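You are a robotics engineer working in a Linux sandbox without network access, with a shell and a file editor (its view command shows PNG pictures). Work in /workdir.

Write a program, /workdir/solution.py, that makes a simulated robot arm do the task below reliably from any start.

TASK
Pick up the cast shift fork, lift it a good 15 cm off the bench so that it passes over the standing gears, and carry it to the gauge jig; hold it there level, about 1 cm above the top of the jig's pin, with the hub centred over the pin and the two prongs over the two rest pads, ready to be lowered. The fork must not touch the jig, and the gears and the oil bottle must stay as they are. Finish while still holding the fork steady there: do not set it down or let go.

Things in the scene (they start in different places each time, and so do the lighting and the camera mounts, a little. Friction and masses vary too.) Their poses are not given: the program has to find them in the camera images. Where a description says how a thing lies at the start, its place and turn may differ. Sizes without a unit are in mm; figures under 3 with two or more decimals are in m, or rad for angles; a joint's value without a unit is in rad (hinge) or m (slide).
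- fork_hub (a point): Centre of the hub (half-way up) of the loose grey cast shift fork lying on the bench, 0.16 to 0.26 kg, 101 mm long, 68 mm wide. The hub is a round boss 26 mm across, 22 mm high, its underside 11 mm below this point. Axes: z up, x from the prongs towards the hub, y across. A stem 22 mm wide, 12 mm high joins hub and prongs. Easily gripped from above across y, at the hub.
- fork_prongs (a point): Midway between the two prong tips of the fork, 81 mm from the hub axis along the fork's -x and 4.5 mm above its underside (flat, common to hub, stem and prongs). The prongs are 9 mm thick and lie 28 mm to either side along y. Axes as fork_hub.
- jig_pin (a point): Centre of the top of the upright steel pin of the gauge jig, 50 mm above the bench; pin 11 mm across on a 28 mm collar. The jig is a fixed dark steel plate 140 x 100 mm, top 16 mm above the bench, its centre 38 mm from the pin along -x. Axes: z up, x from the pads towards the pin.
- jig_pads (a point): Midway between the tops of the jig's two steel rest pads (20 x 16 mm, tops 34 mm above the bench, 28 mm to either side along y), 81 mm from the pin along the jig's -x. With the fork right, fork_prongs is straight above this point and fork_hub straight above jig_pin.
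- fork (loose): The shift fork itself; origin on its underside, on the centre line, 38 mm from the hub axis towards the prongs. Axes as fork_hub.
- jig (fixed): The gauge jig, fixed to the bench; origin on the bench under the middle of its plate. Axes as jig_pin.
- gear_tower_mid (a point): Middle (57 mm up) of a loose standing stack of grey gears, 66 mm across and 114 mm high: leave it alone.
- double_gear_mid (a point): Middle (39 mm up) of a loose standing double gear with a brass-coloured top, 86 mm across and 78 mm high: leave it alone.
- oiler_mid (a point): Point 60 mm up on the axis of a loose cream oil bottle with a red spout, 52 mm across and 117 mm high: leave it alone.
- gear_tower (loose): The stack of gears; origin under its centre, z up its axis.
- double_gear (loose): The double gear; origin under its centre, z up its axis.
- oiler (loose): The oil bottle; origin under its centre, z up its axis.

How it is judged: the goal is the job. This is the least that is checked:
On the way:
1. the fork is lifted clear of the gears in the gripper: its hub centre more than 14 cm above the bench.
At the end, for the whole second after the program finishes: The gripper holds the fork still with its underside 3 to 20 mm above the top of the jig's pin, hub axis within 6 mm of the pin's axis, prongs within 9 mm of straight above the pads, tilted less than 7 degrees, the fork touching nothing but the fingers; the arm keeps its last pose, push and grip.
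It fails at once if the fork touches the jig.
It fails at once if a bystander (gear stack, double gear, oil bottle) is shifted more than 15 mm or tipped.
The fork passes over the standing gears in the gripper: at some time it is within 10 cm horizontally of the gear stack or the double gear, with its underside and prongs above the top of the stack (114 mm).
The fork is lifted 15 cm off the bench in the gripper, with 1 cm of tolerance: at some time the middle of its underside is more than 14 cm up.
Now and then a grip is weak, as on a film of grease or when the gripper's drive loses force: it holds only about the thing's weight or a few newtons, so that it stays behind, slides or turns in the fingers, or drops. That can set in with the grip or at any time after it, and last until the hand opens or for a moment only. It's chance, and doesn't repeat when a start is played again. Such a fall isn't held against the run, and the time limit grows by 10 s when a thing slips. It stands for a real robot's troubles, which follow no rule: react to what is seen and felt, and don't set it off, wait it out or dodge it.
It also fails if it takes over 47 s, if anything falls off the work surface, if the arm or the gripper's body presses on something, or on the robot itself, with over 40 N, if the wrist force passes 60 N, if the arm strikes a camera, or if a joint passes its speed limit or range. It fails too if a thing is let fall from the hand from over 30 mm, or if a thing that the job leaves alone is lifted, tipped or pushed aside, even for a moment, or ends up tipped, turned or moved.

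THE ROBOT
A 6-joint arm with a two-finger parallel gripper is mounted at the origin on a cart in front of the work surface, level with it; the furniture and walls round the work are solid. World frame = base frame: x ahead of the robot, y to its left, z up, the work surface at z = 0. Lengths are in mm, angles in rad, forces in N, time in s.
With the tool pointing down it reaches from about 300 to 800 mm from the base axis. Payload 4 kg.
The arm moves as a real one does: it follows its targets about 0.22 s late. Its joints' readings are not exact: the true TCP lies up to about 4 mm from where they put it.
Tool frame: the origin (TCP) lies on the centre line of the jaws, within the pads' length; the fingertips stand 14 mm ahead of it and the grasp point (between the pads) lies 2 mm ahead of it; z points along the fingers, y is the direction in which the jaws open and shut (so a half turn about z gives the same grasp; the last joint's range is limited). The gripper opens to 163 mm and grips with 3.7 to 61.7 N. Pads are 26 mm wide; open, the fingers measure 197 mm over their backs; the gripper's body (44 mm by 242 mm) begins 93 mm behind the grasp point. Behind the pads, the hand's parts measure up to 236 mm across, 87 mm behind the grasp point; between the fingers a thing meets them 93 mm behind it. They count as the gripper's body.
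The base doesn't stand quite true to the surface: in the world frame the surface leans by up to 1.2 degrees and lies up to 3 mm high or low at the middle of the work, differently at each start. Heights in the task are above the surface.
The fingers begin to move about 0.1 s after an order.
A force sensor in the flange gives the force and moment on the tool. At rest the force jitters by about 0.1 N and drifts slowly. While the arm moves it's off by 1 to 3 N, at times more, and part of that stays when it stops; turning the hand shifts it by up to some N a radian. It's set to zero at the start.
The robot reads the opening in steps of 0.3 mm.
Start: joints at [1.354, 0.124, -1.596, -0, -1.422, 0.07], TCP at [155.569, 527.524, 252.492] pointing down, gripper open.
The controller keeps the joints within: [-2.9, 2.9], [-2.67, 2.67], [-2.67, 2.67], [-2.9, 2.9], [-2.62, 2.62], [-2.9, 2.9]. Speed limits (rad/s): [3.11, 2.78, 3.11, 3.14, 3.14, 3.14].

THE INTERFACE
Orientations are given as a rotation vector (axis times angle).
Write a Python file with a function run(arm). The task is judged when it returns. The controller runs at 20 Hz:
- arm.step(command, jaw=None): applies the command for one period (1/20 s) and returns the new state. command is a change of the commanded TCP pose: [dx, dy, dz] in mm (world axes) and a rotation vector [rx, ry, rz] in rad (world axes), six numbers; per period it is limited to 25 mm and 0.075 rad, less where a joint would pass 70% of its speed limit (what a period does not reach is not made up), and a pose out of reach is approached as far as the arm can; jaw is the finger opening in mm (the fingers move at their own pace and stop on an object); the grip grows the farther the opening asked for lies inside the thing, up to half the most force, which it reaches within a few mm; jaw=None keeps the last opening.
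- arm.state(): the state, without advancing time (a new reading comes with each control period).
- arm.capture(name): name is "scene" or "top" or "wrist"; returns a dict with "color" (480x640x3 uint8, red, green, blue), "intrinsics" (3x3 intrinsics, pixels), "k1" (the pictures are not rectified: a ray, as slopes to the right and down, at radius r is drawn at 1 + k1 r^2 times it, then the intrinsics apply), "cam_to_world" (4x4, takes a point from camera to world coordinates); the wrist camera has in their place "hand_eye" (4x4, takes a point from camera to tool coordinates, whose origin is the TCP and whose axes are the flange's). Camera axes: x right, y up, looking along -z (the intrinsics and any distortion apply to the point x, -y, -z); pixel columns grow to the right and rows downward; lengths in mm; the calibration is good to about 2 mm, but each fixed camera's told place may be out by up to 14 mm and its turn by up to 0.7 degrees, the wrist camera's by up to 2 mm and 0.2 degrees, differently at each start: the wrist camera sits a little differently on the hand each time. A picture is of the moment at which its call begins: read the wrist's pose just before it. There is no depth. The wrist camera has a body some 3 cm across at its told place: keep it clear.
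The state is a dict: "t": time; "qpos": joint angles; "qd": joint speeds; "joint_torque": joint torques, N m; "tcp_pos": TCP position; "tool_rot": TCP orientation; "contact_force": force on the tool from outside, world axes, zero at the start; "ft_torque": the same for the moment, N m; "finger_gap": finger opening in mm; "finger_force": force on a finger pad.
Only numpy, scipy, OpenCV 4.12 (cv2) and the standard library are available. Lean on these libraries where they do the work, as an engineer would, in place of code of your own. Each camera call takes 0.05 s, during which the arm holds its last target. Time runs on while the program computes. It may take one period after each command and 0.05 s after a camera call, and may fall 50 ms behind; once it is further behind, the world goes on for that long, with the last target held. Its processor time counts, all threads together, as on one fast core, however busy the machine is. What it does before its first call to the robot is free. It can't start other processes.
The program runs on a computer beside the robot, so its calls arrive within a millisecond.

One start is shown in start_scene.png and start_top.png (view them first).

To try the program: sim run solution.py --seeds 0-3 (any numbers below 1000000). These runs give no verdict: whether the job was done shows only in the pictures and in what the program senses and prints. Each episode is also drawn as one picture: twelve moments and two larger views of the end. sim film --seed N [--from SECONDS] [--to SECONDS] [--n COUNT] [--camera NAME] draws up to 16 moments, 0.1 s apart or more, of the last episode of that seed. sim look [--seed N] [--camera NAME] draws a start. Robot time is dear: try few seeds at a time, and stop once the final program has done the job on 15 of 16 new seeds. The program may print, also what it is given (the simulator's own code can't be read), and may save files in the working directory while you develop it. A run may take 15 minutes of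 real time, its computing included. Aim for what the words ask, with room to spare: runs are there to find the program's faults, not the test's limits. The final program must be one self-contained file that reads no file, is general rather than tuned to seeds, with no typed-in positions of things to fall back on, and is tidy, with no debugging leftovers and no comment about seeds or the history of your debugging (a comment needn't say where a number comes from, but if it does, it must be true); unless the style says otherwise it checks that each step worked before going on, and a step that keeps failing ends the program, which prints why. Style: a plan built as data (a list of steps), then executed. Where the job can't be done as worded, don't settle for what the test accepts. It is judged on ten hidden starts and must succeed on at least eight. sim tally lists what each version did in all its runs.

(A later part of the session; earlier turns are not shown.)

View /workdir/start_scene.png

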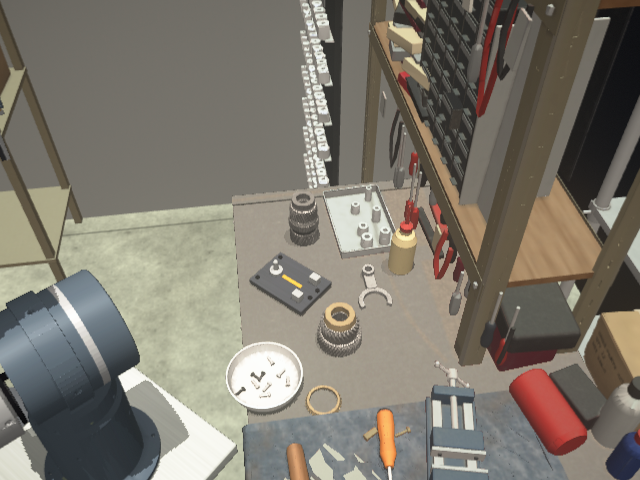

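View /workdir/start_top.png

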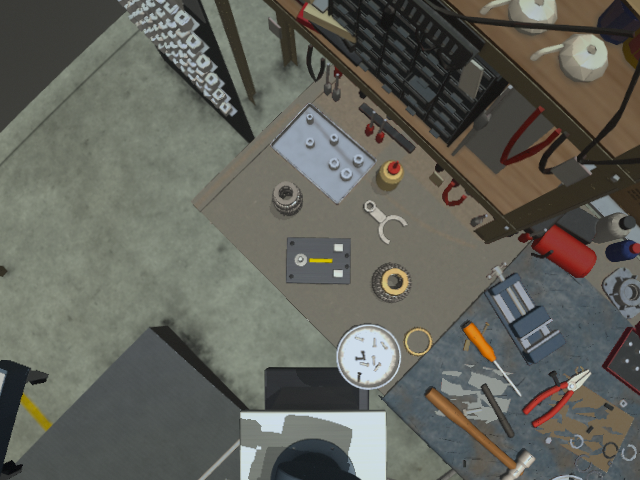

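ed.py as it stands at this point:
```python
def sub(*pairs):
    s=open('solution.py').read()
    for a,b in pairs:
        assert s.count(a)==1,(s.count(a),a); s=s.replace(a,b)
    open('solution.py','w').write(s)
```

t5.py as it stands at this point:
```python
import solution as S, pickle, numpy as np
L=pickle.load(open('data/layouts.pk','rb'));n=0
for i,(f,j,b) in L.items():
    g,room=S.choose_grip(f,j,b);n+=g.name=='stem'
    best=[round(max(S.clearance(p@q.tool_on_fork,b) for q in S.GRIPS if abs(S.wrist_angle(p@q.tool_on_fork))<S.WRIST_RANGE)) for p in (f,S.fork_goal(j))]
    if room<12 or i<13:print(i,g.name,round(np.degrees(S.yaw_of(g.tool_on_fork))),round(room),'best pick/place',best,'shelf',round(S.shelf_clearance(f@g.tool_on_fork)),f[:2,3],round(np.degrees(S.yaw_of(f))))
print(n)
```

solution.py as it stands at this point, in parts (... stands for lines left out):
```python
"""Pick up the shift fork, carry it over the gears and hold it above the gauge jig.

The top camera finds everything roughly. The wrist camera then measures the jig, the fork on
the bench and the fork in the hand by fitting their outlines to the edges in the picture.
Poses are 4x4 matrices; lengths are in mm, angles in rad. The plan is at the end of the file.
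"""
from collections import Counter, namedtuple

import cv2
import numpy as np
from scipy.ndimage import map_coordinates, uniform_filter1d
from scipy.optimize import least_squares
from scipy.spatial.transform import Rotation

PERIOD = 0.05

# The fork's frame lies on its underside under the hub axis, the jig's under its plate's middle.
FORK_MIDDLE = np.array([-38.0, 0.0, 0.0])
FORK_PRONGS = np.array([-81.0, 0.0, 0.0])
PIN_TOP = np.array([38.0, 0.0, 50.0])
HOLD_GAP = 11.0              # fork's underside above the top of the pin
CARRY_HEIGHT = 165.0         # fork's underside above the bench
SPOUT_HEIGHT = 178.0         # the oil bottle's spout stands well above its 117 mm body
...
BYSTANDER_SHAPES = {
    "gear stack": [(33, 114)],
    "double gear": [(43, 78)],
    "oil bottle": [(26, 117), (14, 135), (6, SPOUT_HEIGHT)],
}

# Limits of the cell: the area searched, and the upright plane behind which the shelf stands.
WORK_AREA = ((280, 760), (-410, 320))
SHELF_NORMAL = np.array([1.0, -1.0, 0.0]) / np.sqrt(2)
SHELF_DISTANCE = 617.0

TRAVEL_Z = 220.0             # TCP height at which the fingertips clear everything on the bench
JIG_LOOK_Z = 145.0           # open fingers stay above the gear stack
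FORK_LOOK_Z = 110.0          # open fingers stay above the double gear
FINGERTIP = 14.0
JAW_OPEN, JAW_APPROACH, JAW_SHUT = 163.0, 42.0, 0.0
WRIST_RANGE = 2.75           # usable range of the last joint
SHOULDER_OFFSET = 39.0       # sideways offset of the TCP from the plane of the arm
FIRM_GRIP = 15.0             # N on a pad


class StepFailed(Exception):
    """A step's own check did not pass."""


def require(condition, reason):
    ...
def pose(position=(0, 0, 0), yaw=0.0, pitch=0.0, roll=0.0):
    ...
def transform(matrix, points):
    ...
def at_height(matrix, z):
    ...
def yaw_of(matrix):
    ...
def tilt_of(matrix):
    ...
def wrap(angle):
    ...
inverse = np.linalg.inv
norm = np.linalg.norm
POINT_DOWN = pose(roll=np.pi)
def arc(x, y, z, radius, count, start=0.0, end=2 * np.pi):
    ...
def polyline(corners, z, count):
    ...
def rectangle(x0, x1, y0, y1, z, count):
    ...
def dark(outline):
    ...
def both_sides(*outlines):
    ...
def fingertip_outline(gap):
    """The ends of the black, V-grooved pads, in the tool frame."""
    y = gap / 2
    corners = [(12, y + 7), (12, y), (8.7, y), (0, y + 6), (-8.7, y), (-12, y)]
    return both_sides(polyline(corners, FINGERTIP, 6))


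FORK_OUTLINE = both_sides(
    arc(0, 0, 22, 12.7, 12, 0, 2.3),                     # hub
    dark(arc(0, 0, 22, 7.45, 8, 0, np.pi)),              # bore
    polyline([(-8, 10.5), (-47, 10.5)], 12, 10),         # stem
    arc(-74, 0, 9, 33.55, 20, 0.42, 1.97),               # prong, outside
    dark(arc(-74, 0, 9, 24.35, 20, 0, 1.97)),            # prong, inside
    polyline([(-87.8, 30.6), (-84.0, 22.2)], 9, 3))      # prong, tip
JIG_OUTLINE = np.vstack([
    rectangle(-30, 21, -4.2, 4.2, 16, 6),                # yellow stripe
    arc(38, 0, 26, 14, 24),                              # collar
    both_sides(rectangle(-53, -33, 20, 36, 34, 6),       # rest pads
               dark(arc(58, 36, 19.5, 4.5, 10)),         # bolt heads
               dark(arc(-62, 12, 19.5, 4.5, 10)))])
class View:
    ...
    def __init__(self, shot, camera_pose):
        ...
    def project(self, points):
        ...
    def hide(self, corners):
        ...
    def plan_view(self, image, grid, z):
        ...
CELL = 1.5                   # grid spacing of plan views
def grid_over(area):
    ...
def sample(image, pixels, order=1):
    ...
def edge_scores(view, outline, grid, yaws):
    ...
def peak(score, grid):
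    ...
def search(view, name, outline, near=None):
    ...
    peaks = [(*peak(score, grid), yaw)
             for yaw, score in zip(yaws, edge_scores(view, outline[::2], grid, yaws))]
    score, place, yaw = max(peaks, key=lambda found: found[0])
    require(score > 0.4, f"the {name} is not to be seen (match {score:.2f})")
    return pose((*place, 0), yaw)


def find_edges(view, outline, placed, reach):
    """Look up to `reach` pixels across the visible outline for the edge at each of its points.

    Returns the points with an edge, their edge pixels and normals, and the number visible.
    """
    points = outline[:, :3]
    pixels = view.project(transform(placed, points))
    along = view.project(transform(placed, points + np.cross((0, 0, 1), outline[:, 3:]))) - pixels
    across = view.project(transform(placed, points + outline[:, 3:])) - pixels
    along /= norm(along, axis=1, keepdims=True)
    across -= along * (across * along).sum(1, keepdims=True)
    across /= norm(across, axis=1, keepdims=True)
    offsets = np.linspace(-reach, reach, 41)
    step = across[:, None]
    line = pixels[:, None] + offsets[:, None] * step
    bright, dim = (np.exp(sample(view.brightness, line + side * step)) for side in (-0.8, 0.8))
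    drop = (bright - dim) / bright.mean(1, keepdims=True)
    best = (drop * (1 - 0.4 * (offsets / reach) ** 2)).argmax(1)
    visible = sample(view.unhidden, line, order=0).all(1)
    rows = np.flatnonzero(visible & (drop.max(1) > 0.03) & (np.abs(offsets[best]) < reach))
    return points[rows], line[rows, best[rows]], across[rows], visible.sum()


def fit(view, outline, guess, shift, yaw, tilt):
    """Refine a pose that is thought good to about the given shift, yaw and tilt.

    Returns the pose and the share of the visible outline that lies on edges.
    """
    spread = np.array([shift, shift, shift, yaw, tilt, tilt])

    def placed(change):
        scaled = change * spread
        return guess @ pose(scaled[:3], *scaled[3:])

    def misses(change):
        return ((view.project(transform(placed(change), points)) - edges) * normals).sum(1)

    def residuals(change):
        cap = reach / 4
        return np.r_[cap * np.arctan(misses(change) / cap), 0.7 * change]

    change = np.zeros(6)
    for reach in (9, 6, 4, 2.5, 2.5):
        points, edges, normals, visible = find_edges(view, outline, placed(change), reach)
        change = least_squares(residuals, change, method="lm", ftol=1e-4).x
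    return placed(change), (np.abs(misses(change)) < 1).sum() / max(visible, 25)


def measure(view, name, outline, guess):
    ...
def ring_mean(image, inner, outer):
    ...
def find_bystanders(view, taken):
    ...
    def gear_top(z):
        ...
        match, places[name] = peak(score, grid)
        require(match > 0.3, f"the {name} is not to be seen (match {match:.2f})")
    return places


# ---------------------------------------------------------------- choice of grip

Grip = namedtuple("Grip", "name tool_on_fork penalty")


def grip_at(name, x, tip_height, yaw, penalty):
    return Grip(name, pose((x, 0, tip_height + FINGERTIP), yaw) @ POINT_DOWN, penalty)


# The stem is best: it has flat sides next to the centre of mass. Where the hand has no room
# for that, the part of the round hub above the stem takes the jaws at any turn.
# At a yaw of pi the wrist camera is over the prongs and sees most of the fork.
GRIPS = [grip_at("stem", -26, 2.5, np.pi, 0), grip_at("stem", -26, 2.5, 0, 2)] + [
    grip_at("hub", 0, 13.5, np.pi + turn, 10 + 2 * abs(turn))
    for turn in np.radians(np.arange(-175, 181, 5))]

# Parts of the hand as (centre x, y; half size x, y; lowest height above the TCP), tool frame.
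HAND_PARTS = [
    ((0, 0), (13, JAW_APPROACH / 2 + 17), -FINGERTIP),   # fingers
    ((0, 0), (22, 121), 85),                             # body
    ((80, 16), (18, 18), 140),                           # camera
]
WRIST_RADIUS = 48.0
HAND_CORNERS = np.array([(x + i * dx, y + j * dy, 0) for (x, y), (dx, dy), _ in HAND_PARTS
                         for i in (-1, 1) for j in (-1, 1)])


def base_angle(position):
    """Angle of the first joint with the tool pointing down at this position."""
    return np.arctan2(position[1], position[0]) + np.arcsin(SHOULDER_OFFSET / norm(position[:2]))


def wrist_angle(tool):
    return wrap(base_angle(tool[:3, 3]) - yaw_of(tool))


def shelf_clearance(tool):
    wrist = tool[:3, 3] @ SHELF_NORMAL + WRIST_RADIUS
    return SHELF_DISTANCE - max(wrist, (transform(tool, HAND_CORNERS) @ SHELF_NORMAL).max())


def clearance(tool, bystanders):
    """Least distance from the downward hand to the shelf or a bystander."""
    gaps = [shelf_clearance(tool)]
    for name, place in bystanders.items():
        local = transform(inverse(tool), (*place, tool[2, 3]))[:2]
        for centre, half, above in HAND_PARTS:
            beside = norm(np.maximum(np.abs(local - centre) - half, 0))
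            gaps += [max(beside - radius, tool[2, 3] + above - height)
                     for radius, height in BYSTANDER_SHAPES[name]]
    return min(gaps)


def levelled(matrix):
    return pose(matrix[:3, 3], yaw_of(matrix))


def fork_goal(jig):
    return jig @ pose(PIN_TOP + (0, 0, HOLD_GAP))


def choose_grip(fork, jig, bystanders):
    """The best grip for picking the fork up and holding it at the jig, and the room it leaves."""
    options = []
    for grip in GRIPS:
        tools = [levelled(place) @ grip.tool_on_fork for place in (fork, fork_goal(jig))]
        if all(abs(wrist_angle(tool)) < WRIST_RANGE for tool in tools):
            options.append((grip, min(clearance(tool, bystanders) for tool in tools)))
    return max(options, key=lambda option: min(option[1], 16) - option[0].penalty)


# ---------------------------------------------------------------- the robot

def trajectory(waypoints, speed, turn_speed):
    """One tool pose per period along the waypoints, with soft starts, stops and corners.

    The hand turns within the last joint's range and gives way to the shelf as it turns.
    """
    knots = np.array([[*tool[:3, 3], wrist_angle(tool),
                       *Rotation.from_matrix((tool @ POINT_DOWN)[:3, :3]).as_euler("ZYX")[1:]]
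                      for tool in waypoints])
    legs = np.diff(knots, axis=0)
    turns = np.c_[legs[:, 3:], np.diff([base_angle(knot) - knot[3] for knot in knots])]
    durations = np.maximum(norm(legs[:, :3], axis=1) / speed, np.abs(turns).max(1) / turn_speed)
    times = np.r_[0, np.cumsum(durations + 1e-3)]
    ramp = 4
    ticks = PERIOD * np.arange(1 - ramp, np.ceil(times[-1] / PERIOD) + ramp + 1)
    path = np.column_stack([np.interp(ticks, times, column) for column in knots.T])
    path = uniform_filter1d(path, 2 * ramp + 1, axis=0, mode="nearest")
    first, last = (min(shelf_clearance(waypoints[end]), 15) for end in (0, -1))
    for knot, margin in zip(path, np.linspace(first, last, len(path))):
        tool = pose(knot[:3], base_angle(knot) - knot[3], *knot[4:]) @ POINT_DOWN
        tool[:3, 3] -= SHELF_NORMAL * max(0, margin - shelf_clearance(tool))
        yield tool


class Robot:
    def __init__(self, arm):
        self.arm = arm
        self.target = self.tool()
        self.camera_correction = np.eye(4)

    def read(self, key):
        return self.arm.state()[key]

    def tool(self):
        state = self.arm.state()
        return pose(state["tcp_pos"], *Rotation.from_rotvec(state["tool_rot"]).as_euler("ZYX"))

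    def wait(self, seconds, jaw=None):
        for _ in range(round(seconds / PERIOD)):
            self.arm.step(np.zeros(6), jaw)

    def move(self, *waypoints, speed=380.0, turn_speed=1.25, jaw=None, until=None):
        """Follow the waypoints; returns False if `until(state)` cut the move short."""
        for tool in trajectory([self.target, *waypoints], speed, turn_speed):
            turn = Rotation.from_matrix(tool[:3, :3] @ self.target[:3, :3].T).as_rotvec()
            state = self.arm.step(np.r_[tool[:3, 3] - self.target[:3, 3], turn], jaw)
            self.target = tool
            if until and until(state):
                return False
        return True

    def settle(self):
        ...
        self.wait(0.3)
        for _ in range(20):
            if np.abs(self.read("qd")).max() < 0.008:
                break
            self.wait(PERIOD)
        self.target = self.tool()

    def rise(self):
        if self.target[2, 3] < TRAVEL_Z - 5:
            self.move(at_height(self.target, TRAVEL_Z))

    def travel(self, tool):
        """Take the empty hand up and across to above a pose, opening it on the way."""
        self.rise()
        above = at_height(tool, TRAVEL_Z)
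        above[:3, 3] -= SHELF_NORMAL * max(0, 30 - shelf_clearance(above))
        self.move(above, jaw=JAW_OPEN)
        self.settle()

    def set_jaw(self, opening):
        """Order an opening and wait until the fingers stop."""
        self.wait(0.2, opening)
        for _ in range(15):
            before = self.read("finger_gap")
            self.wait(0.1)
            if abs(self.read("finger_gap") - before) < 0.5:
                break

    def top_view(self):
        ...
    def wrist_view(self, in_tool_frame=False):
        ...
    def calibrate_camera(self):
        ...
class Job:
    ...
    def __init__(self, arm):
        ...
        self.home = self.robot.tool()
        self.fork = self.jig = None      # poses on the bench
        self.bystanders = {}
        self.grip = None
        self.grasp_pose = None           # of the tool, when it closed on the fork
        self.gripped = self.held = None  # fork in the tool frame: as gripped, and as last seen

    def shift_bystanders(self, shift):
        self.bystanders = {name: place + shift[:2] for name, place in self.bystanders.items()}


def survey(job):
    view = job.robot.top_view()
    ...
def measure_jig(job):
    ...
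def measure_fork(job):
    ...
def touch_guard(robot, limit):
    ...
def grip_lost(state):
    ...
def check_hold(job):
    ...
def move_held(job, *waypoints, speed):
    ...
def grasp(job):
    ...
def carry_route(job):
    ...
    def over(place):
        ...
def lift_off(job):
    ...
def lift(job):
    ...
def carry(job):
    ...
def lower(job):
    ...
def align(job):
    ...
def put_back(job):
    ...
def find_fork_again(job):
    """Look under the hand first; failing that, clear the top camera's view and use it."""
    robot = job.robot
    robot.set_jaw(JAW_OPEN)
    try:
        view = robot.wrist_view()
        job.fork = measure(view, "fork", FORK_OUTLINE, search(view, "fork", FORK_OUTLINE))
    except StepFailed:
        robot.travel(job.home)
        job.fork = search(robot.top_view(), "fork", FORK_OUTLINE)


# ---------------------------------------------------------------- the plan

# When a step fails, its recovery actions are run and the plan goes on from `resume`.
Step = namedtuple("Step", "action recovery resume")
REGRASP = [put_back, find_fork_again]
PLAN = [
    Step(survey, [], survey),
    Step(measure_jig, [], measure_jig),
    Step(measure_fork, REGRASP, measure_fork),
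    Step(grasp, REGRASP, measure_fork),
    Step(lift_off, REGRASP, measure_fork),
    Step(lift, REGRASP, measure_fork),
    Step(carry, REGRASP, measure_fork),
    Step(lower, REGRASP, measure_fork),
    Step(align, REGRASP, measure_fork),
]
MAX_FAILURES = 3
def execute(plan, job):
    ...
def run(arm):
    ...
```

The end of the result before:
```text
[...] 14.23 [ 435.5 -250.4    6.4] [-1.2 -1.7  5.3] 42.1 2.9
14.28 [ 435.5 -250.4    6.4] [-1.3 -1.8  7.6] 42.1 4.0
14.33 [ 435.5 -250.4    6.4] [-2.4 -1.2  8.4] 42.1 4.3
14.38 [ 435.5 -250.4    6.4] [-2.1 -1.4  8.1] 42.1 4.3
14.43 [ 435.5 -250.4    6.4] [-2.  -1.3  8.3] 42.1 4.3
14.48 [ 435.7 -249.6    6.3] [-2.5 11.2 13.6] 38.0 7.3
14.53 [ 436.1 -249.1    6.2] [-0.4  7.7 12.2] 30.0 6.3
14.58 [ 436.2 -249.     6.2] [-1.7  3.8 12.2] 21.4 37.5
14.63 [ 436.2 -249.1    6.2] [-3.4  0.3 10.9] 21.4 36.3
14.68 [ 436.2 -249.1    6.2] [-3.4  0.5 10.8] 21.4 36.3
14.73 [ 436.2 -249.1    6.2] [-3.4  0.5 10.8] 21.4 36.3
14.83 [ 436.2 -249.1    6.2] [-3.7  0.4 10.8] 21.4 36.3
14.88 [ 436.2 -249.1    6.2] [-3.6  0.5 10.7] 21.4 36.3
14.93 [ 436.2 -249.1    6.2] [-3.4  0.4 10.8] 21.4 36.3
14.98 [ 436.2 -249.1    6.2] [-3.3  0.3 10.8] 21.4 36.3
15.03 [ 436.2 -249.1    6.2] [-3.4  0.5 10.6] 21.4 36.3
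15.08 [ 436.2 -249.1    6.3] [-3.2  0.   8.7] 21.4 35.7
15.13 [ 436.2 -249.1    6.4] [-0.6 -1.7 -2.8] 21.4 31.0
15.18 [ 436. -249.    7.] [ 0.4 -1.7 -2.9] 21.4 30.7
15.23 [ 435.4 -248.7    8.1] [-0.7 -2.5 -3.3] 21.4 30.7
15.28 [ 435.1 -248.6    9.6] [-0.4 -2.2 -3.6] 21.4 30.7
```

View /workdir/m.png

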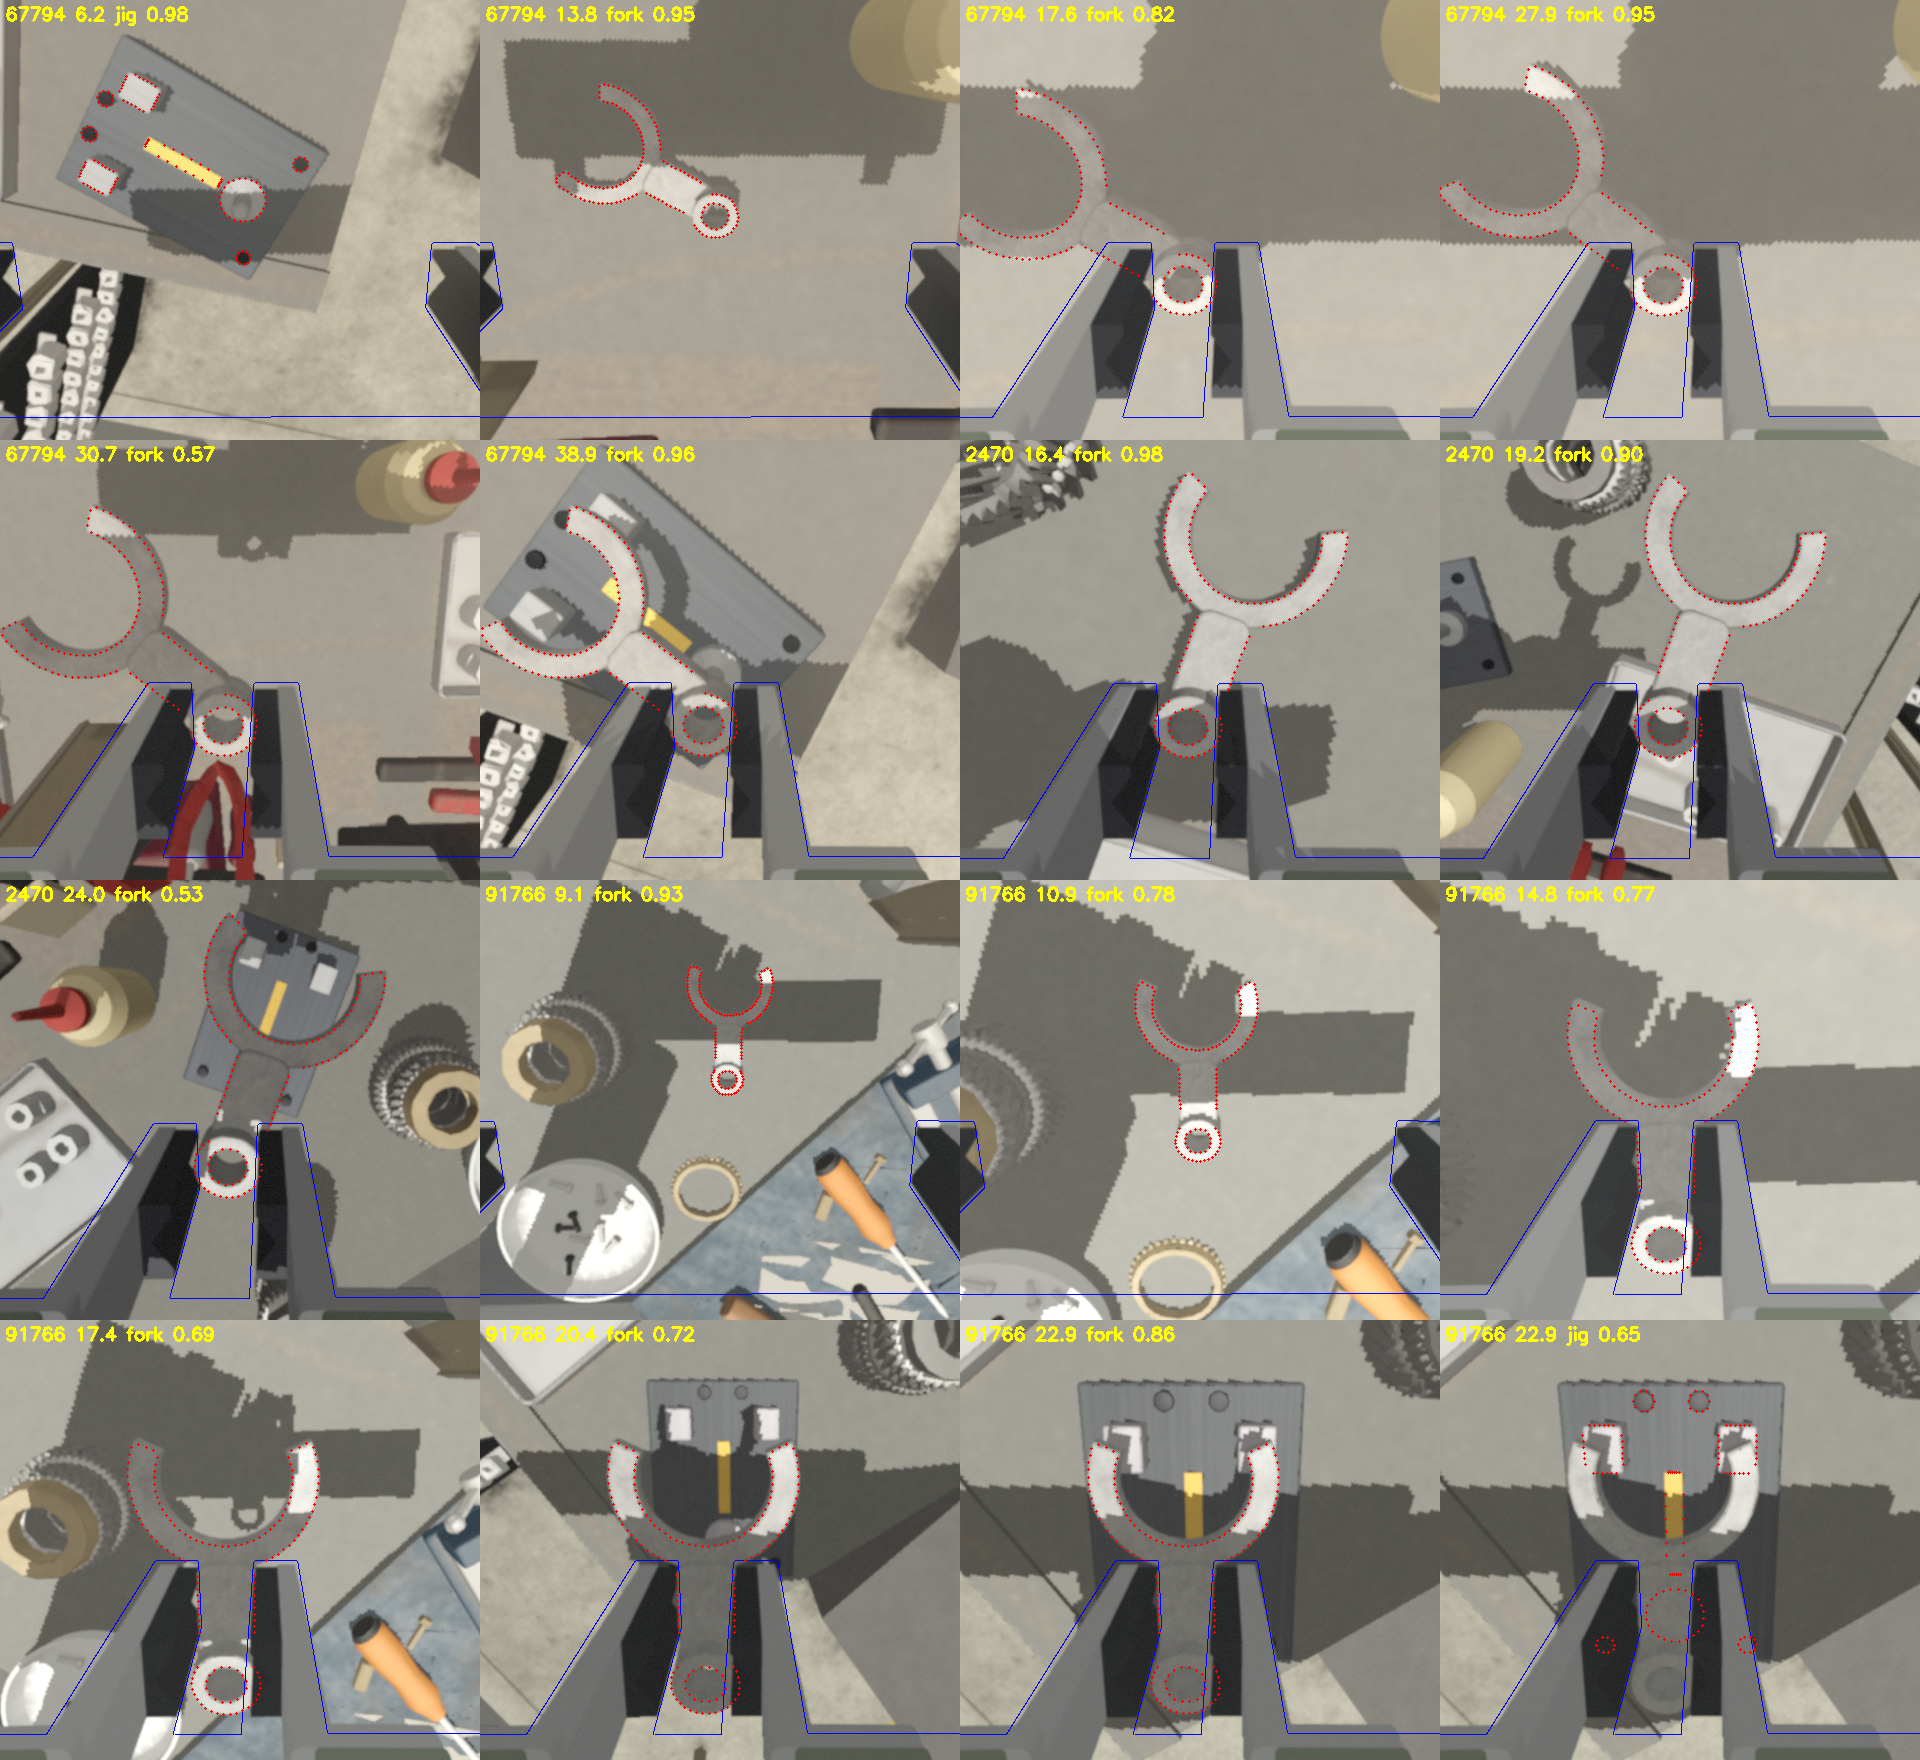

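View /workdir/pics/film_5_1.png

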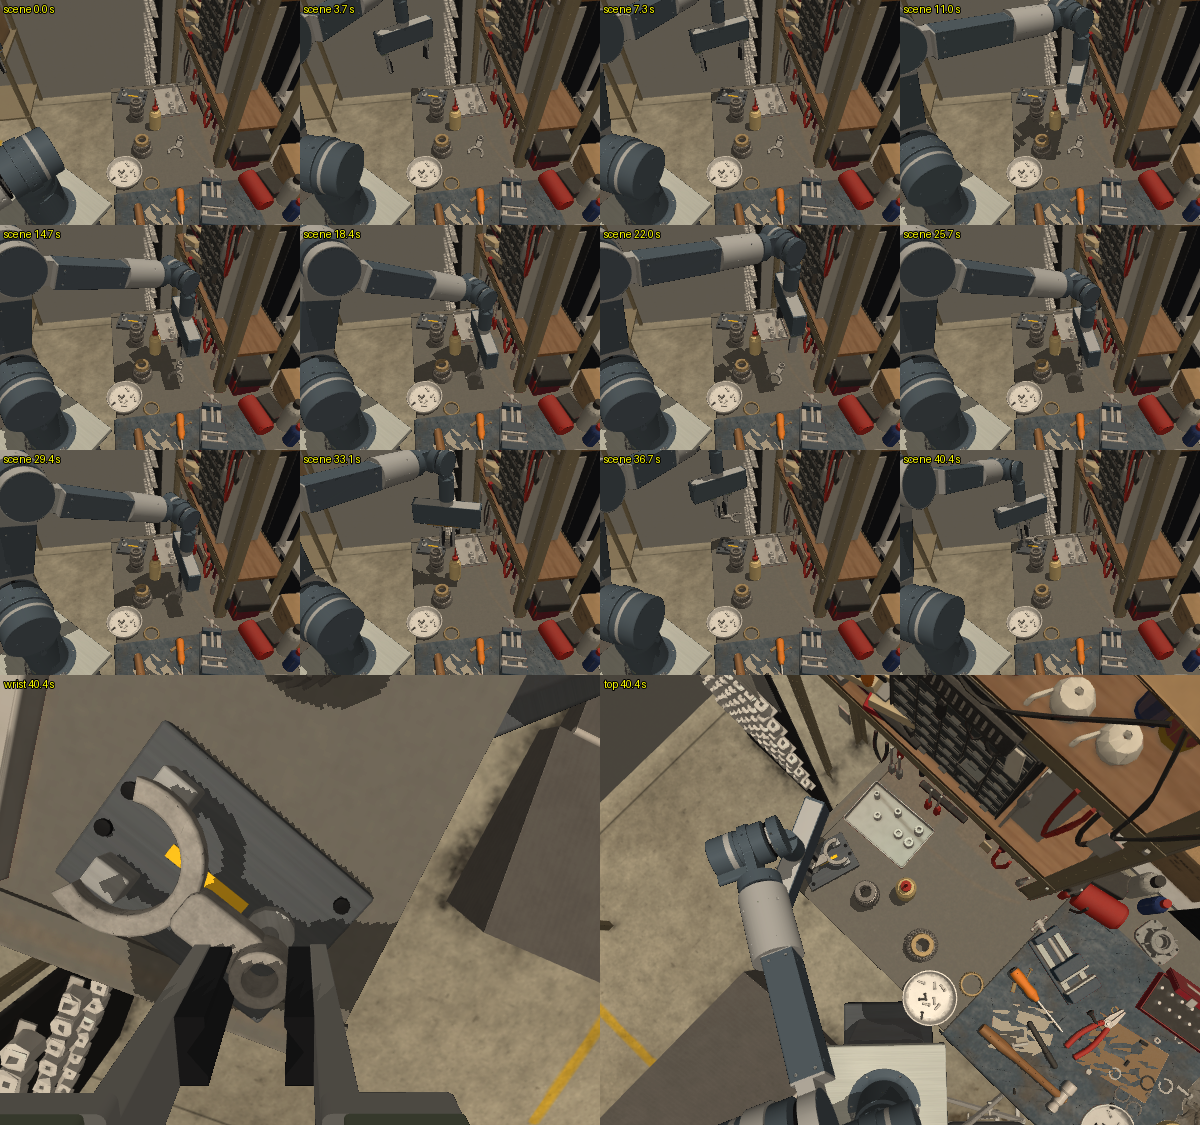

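```bash
cd /workdir; cp solution.py v1.py; python3 - <<'E'
from ed import sub
s=open('solution.py').read()
def between(a,b): return s[s.index(a):s.index(b)]
sub(
("""JIG_LOOK_Z = 145.0           # open fingers stay above the gear stack
FORK_LOOK_Z = 110.0          # open fingers stay above the double gear
FINGERTIP = 14.0
""","""FINGERTIP, PAD_END = 14.0, 12.9      # ahead of the TCP
"""),
("FIRM_GRIP = 15.0 ","FIRM_GRIP = 24.0 "),
("polyline(corners, FINGERTIP, 6)","polyline(corners, PAD_END, 6)"),
("def find_edges(view, outline, placed, reach):","def find_edges(view, outline, placed, reach, any_contrast):"),
("""    best = (drop""","""    if any_contrast:
        drop = np.maximum(drop, -0.6 * drop)
    best = (drop"""),
("drop.max(1) > 0.03","drop.max(1) > 0.018"),
("def fit(view, outline, guess, shift, yaw, tilt):","def fit(view, outline, guess, shift, yaw, tilt, first_reach=9, any_contrast=False):"),
("""    Returns the pose and the share""","""    `any_contrast` is for a thing in the air, which may be shaded against a lit background.
    Returns the pose and the share"""),
("""    for reach in (9, 6, 4, 2.5, 2.5):
        points, edges, normals, visible = find_edges(view, outline, placed(change), reach)
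""","""    for reach in (*np.geomspace(first_reach, 2.5, 4), 2.5):
        points, edges, normals, visible = find_edges(view, outline, placed(change), reach,
                                                     any_contrast)
"""),
(between('Grip = namedtuple','# ---------------------------------------------------------------- the robot'),
'''Grip = namedtuple("Grip", "name tool_on_fork penalty")


def grip_at(name, x, tip_height, turn, lean, penalty):
    """A grip with the fingertips' middle at x and their lowest corner at `tip_height`.

    With no turn the wrist camera is over the prongs. The hand leans about the jaws' axis.
    """
    tips = pose((x, 0, tip_height + 13 * abs(np.sin(lean))), np.pi + turn, lean)
    return Grip(name, tips @ pose((0, 0, FINGERTIP)) @ POINT_DOWN,
                penalty + abs(turn) + 8 * abs(lean))


# The stem is best: it has flat sides next to the centre of mass. Next comes the whole hub.
# Where the hand has room for neither, the top of the hub takes the jaws at any turn.
GRIPS = [
    *(grip_at("stem", -26, 2, turn, lean, 0)
      for turn in (0, np.pi) for lean in np.radians([0, -7, 7, -14, 14])),
    *(grip_at("hub", 0, 3, turn, lean, 3)
      for turn in (0, np.pi) for lean in np.radians(np.arange(-28, 29, 7))),
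    *(grip_at("top of the hub", 0, 12.5, turn, 0, 14)
      for turn in np.radians(np.arange(-175, 181, 5))),
]


def hand_parts(jaw=JAW_APPROACH):
    """Boxes in the tool frame, as (centre, half size)."""
    return np.array([((0, 0, -36), (13, jaw / 2 + 17, 50)),      # fingers
                     ((0, 0, -128), (22, 121, 43)),              # body
                     ((80, 16, -160), (18, 18, 18))])            # camera


HAND_CORNERS = np.array([centre + half * signs for centre, half in hand_parts()
                         for signs in product((-1, 1), repeat=3)])
WRIST_CENTRE, WRIST_RADIUS = (0, 0, -320), 48.0


def base_angle(position):
    """Angle of the first joint with the tool pointing down at this position."""
    return np.arctan2(position[1], position[0]) + np.arcsin(SHOULDER_OFFSET / norm(position[:2]))


def wrist_angle(tool):
    """Angle of the last joint; exact when the tool points straight down."""
    return wrap(base_angle(tool[:3, 3]) - yaw_of(tool))


def tool_pose(position, wrist, pitch=0.0, roll=0.0):
    return pose(position, base_angle(position) - wrist, pitch, roll) @ POINT_DOWN


def tool_angles(tool):
    """The (wrist, pitch, roll) from which tool_pose builds this pose."""
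    _, pitch, roll = Rotation.from_matrix((tool @ POINT_DOWN)[:3, :3]).as_euler("ZYX")
    return np.array([wrist_angle(tool), pitch, roll])


def shelf_clearance(tool):
    wrist = transform(tool, WRIST_CENTRE) @ SHELF_NORMAL + WRIST_RADIUS
    return SHELF_DISTANCE - max(wrist, (transform(tool, HAND_CORNERS) @ SHELF_NORMAL).max())


def clear_of_shelf(tool, margin):
    return pose(SHELF_NORMAL * min(0, shelf_clearance(tool) - margin)) @ tool


def surface_points(bystanders):
    return np.vstack([arc(*place, z, radius, 20)[:, :3] for name, place in bystanders.items()
                      for radius, height in BYSTANDER_SHAPES[name]
                      for z in np.arange(height, height - 61, -12)])


def clearance(tool, obstacles, jaw=JAW_APPROACH):
    """Least distance from the hand to the shelf or the obstacle points; negative inside."""
    local = transform(inverse(tool), obstacles)
    gaps = [shelf_clearance(tool)]
    for centre, half in hand_parts(jaw):
        beyond = np.abs(local - centre) - half
        gaps.append((norm(np.maximum(beyond, 0), axis=1) + np.minimum(beyond.max(1), 0)).min())
    return min(gaps)


def levelled(matrix):
    return pose(matrix[:3, 3], yaw_of(matrix))


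def fork_goal(jig):
    return jig @ pose(PIN_TOP + (0, 0, HOLD_GAP))


def choose_grip(source, destination, obstacles):
    """The best grip for taking the fork from one pose to another, and the room it leaves."""
    places = levelled(source), levelled(destination)
    options = []
    for grip in GRIPS:
        tools = [place @ grip.tool_on_fork for place in places]
        wrists = [wrist_angle(tool) for tool in tools]
        if np.abs(wrists).max() + tilt_of(tools[0] @ POINT_DOWN) < WRIST_RANGE:
            room = min(clearance(tool, obstacles) for tool in tools)
            merit = min(room, 16) + 2 * min(room, 9) - grip.penalty - 0.7 * np.ptp(wrists)
            options.append((merit, grip, room))
    return max(options, key=lambda option: option[0])[1:]


'''),
("from collections import Counter, namedtuple\n","from collections import Counter, namedtuple\nfrom itertools import product\n"),
(between("    knots = np.array([[*tool[:3, 3], wrist","    legs = "),"    knots = np.array([[*tool[:3, 3], *tool_angles(tool)] for tool in waypoints])\n"),
(between("        tool = pose(knot[:3], base_angle","\n\nclass Robot"),"        yield clear_of_shelf(tool_pose(knot[:3], *knot[3:]), margin)\n"),
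("speed=380.0, turn_speed=1.25, jaw","speed=380.0, jaw"),
("*waypoints], speed, turn_speed)","*waypoints], speed)"),
("def trajectory(waypoints, speed, turn_speed)","def trajectory(waypoints, speed)"),
("max(1) / turn_speed","max(1) / TURN_SPEED"),
("PERIOD = 0.05\n","PERIOD = 0.05\nTURN_SPEED = 1.38            # rad/s\n"),
(between("    def rise(self)","    def set_jaw"),'''    def rise(self):
        if self.target[2, 3] < TRAVEL_Z - 5:
            self.move(at_height(self.target, TRAVEL_Z))

    def travel(self, tool):
        """Take the empty hand up and across to above a pose, opening it on the way."""
        self.rise()
        self.move(clear_of_shelf(at_height(tool, TRAVEL_Z), 20), jaw=JAW_OPEN)
        self.settle()

'''),
(between("    def shift_bystanders","# ---------------------------------------------------------------- the plan"),
'''    def obstacles(self):
        return surface_points(self.bystanders) + (0, 0, self.jig[2, 3])

    def best_grip(self):
        return choose_grip(self.fork, fork_goal(self.jig), self.obstacles())

    def tool_goal(self):
        return fork_goal(self.jig) @ inverse(self.held)


def survey(job):
    view = job.robot.top_view()
    job.jig = search(view, "jig", JIG_OUTLINE)
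    job.fork = search(view, "fork", FORK_OUTLINE)
    job.bystanders = find_bystanders(view, [job.jig[:2, 3], transform(job.fork, FORK_MIDDLE)[:2]])


def measure_jig(job):
    """Measure the jig on the way to the fork; this also shows the top camera's error."""
    robot, rough = job.robot, job.jig
    grip, _ = job.best_grip()
    wrist = np.clip(wrist_angle(job.fork @ grip.tool_on_fork), -1.8, 1.2)
    robot.travel(tool_pose(rough[:3, 3], wrist))
    robot.calibrate_camera()
    view = robot.wrist_view()
    job.jig = measure(view, "jig", JIG_OUTLINE, search(view, "jig", JIG_OUTLINE, rough))
    error = job.jig[:3, 3] - rough[:3, 3]
    job.fork = pose(error) @ job.fork
    job.bystanders = {name: place + error[:2] for name, place in job.bystanders.items()}


def measure_fork(job):
    grip, _ = job.best_grip()
    job.robot.travel(levelled(job.fork) @ grip.tool_on_fork)
    view = job.robot.wrist_view()
    job.fork = measure(view, "fork", FORK_OUTLINE, search(view, "fork", FORK_OUTLINE, job.fork))


def approach(job):
    """Settle on a grip, go as low as the open fingers may, and measure the fork again."""
    robot, obstacles = job.robot, job.obstacles()
    job.grip, room = job.best_grip()
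    require(room > 2, "the hand has no room for any grip")
    goal = levelled(job.fork) @ job.grip.tool_on_fork
    z = next((z for z in np.arange(100, TRAVEL_Z, 20)
              if clearance(at_height(goal, z), obstacles, JAW_OPEN) > min(room, 16) - 1), TRAVEL_Z)
    if not np.allclose(at_height(goal, TRAVEL_Z), robot.target, atol=(0.05, 0.05, 0.05, 8)):
        robot.travel(goal)
    robot.move(at_height(goal, z))
    robot.settle()
    job.fork = measure(robot.wrist_view(), "fork", FORK_OUTLINE, levelled(job.fork))
    require(abs(job.fork[2, 3] - job.jig[2, 3]) < 14 and tilt_of(job.fork) < 0.08,
            "the fork does not lie flat on the bench")


def touch_guard(robot, limit):
    """A stop condition: the hand is pushed up by `limit` newtons more than now."""
    rest = robot.read("contact_force")[2]
    return lambda state: state["contact_force"][2] - rest > limit


def hand_empty(state):
    return state["finger_gap"] < 7


def grip_weak(state):
    return hand_empty(state) or state["finger_force"] < FIRM_GRIP


def check_hold(job):
    """See that the fork is still in the fingers as it was gripped."""
    view = job.robot.wrist_view(in_tool_frame=True)
    held, support = max((fit(view, FORK_OUTLINE, job.held, 1.5, 0.05, 0.03, reach, True)
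                         for reach in (3, 9)), key=lambda result: result[1])
    require(support > 0.45, f"the fork is not seen where it was in the fingers ({support:.0%})")
    job.held = held
    slip = inverse(job.gripped) @ held
    pinch = job.grip.tool_on_fork[:3, 3]
    require(tilt_of(slip) < 0.14 and norm(transform(slip, pinch) - pinch) < 5,
            "the fork has slipped in the fingers")


def move_held(job, *waypoints, speed, alarm=grip_weak):
    require(job.robot.move(*waypoints, speed=speed, until=alarm), "the grip gave way")
    job.robot.settle()
    require(not alarm(job.robot.arm.state()), "the grip gave way")
    check_hold(job)


def grasp(job):
    robot = job.robot
    goal = levelled(job.fork) @ job.grip.tool_on_fork
    robot.set_jaw(JAW_APPROACH)
    free = robot.move(pose((0, 0, 22)) @ goal, speed=200, until=touch_guard(robot, 10))
    free = free and robot.move(goal, speed=50, until=touch_guard(robot, 7))
    require(free, "the hand met something on the way down")
    robot.settle()
    robot.set_jaw(JAW_SHUT)
    require(not grip_weak(robot.arm.state()), "the grip is weak or empty")
    job.grasp_pose = robot.tool()
    job.gripped = job.held = inverse(job.grasp_pose) @ job.fork
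    check_hold(job)
    job.gripped = job.held


def carry_route(job):
    """Tool poses at carrying height: over the fork's place, over a gear, over the jig."""
    start, end = job.grasp_pose, job.tool_goal()
    a, b = start[:2, 3], end[:2, 3]
    middle = transform(job.held, FORK_MIDDLE)

    def over(place):
        share = norm(place - a) / (norm(place - a) + norm(place - b))
        tool = tool_pose((*place, 0), *(1 - share) * tool_angles(start) + share * tool_angles(end))
        return tool @ pose(-middle)

    def route(height):
        z = start[2, 3] + height + max(0, job.jig[2, 3] - job.fork[2, 3])
        return [at_height(tool, z) for tool in (start, via, end)]

    via = min((over(job.bystanders[name]) for name in ("gear stack", "double gear")),
              key=lambda tool: (max(0, 15 - shelf_clearance(tool)),
                                norm(tool[:2, 3] - a) + norm(tool[:2, 3] - b)))
    track = np.array([transform(tool, middle)[:2] for tool in trajectory(route(0), 300)])
    passes_spout = norm(track - job.bystanders["oil bottle"], axis=1).min() < 100
    return route(SPOUT_HEIGHT + 20 if passes_spout else CARRY_HEIGHT)


def lift_off(job):
    move_held(job, pose((0, 0, 15)) @ job.grasp_pose, speed=80)


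def lift(job):
    move_held(job, carry_route(job)[0], speed=280)


def carry(job):
    move_held(job, *carry_route(job)[1:], speed=300)


def lower(job):
    """Stop short of the final pose and correct the jig's pose by what shows around the fork."""
    move_held(job, pose((0, 0, 25)) @ job.tool_goal(), speed=220)
    fork = job.robot.tool() @ job.held
    view = job.robot.wrist_view()
    for x, y, z in FORK_OUTLINE[::2, :3] - 4 * FORK_OUTLINE[::2, 3:]:
        view.hide(transform(fork, list(product((x - 5, x + 5), (y - 6, y + 6), (0, z)))))
    jig, support = fit(view, JIG_OUTLINE, job.jig, 1, 0.01, 0.003, first_reach=6)
    if support > 0.7:
        job.jig = jig


def align(job):
    for _ in range(4):
        move_held(job, job.tool_goal(), speed=70, alarm=hand_empty)
        error = inverse(fork_goal(job.jig)) @ job.robot.tool() @ job.held
        hub, prongs = error[:3, 3], transform(error, FORK_PRONGS) - FORK_PRONGS
        if norm(hub) < 2 and norm(prongs) < 3:
            print(f"holding the fork by the {job.grip.name}, {HOLD_GAP + hub[2]:.1f} mm above the "
                  f"pin: hub off by {norm(hub[:2]):.1f} mm, prongs by {norm(prongs[:2]):.1f} mm, "
                  f"tilt {np.degrees(tilt_of(error)):.1f} degrees")
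            return
    raise StepFailed("the fork does not come to rest over the pin and the pads")


def put_back(job):
    """Set the fork down where it was picked up, if it is still in the fingers, and let go."""
    robot, place = job.robot, job.grasp_pose
    if job.held is not None:
        if norm(robot.target[:2, 3] - place[:2, 3]) > 10:
            z = place[2, 3] + TRAVEL_Z
            robot.move(at_height(robot.target, z), speed=220, until=hand_empty)
            robot.move(at_height(place, z), speed=300, until=hand_empty)
        touched = touch_guard(robot, 12)
        for height, speed in ((20, 200), (0, 50)):
            robot.move(pose((0, 0, height)) @ place, speed=speed,
                       until=lambda state: hand_empty(state) or touched(state))
        robot.settle()
    job.held = None
    robot.set_jaw(JAW_APPROACH)
    robot.rise()


def find_fork_again(job):
    """Look under the hand first; failing that, clear the top camera's view and use it."""
    robot = job.robot
    robot.set_jaw(JAW_OPEN)
    try:
        view = robot.wrist_view()
        job.fork = measure(view, "fork", FORK_OUTLINE, search(view, "fork", FORK_OUTLINE))
    except StepFailed:
        robot.travel(job.home)
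        job.fork = search(robot.top_view(), "fork", FORK_OUTLINE)
        measure_fork(job)


'''),
(between("    Step(measure_fork, REGRASP","]\nMAX_FAIL"),''.join(f"    Step({n}, REGRASP, approach),\n" for n in "measure_fork approach grasp lift_off lift carry lower align".split())),
)
E
cat > t5.py <<'E'
import solution as S, pickle, numpy as np, collections,time
L=pickle.load(open('data/layouts.pk','rb'));n=collections.Counter();t=time.time()
for i,(f,j,b) in L.items():
    b=S.surface_points(b)
    g,room=S.choose_grip(f,S.fork_goal(j),b);y=round(np.degrees(S.yaw_of(g.tool_on_fork)));n[g.name,y if len(g.name)<5 else '']+=1
    best=[round(max(S.clearance(p@q.tool_on_fork,b) for q in S.GRIPS if abs(S.wrist_angle(p@q.tool_on_fork))<S.WRIST_RANGE)) for p in (f,S.fork_goal(j))]
    if room<10 or i<31:print(i,g.name,y,round(np.degrees(S.tool_angles(f@g.tool_on_fork)[1])),'room',round(room),'best pick/place',best,'shelf',round(S.shelf_clearance(f@g.tool_on_fork)),f[:2,3],round(np.degrees(S.yaw_of(f))))
print(n,(time.time()-t)/120)
E
python3 t5.py
```

```text
1 top of the hub 120 0 room 39 best pick/place [46, 110] shelf 46 [ 544.  -195.5] 20
2 hub 180 -21 room 21 best pick/place [69, 60] shelf 47 [589.  19.] -40
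3 stem 180 0 room 23 best pick/place [60, 126] shelf 33 [ 409. -248.] 180
4 hub 180 -14 room 19 best pick/place [141, 30] shelf 119 [547.   35.5] -115
5 top of the hub 165 0 room 20 best pick/place [26, 188] shelf 26 [ 494.5 -273.5] -35
6 hub 0 21 room 23 best pick/place [92, 44] shelf 138 [541.   32.5] 50
7 top of the hub -115 0 room 20 best pick/place [20, 214] shelf 20 [ 509.5 -201.5] 30
8 stem 180 0 room 48 best pick/place [208, 51] shelf 180 [574.  134.5] 80
9 top of the hub 135 0 room 18 best pick/place [29, 88] shelf 18 [ 536.5 -183.5] 155
10 hub 0 21 room 20 best pick/place [39, 43] shelf 148 [514.  40.] 35
11 hub 0 21 room 26 best pick/place [169, 66] shelf 152 [602.5 113.5] 50
12 stem 0 -14 room -11 best pick/place [-10, 191] shelf -7 [ 557.5 -267.5] -25
13 stem 180 14 room 18 best pick/place [43, 207] shelf 84 [ 520. -155.] -85
14 top of the hub -135 0 room 19 best pick/place [48, 107] shelf 64 [ 550. -101.] 70
15 hub 180 -14 room 17 best pick/place [91, 59] shelf 117 [580.  43.] -140
16 stem 180 0 room 11 best pick/place [29, 169] shelf 72 [ 403.  -186.5] 155
17 hub 0 28 room 21 best pick/place [155, 60] shelf 185 [631.  203.5] 40
18 top of the hub -125 0 room 17 best pick/place [17, 99] shelf 61 [ 470.5 -248. ] -105
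19 top of the hub -75 0 room 14 best pick/place [14, 191] shelf 14 [ 476.5 -308. ] -160
20 stem 180 0 room 26 best pick/place [66, 43] shelf 194 [527.5 113.5] -155
21 top of the hub 60 0 room 27 best pick/place [77, 31] shelf 157 [515.5  38.5] 170
22 hub 180 -14 room 18 best pick/place [32, 97] shelf 50 [ 482.5 -225.5] 160
23 stem 180 0 room 47 best pick/place [165, 47] shelf 185 [572.5 142. ] -145
24 top of the hub 130 0 room 5 best pick/place [5, 163] shelf 5 [ 580. -218.] 10
25 hub 0 28 room 13 best pick/place [85, 53] shelf 19 [619.   59.5] -35
26 hub 180 -14 room 9 best pick/place [88, 39] shelf 119 [559.  22.] -145
27 stem 180 -14 room 14 best pick/place [51, 205] shelf 24 [ 400. -266.] -100
28 top of the hub 65 0 room 34 best pick/place [34, 35] shelf 193 [472.  10.] -120
29 hub 0 14 room 24 best pick/place [99, 45] shelf 206 [518.5 109. ] 45
30 stem 180 0 room 9 best pick/place [51, 53] shelf 224 [544.  19.] -40
35 top of the hub 115 0 room 9 best pick/place [9, 53] shelf 141 [473.5 -53. ] -140
37 top of the hub -110 0 room -17 best pick/place [-2, 132] shelf -17 [ 529.  -246.5] 35
68 stem 180 -7 room 8 best pick/place [22, 66] shelf 169 [533.5 -11. ] -55
74 top of the hub -110 0 room -4 best pick/place [-4, 128] shelf -4 [ 461.5 -342.5] -130
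75 top of the hub -165 0 room 7 best pick/place [20, 35] shelf 90 [524.5 -57.5] -120
78 stem 0 -14 room 6 best pick/place [6, 202] shelf 24 [ 563.5 -222.5] -35
85 top of the hub 65 0 room -34 best pick/place [-5, 80] shelf -34 [ 511.  -297.5] 40
93 top of the hub 70 0 room -41 best pick/place [-9, 112] shelf -41 [ 626.5 -191. ] 35
103 top of the hub 110 0 room -21 best pick/place [-13, 78] shelf 13 [ 518.5 -267.5] 20
115 stem 180 14 room 5 best pick/place [5, 211] shelf 5 [ 529.  -300.5] -70
117 hub 180 -7 room -1 best pick/place [131, 26] shelf 207 [610.  149.5] 165
118 top of the hub 145 0 room 9 best pick/place [9, 207] shelf 13 [ 476.5 -254. ] 135
Counter({('stem', 180): 47, ('top of the hub', ''): 35, ('hub', 180): 20, ('stem', 0): 10, ('hub', 0): 8}) 0.06437255938847859
```

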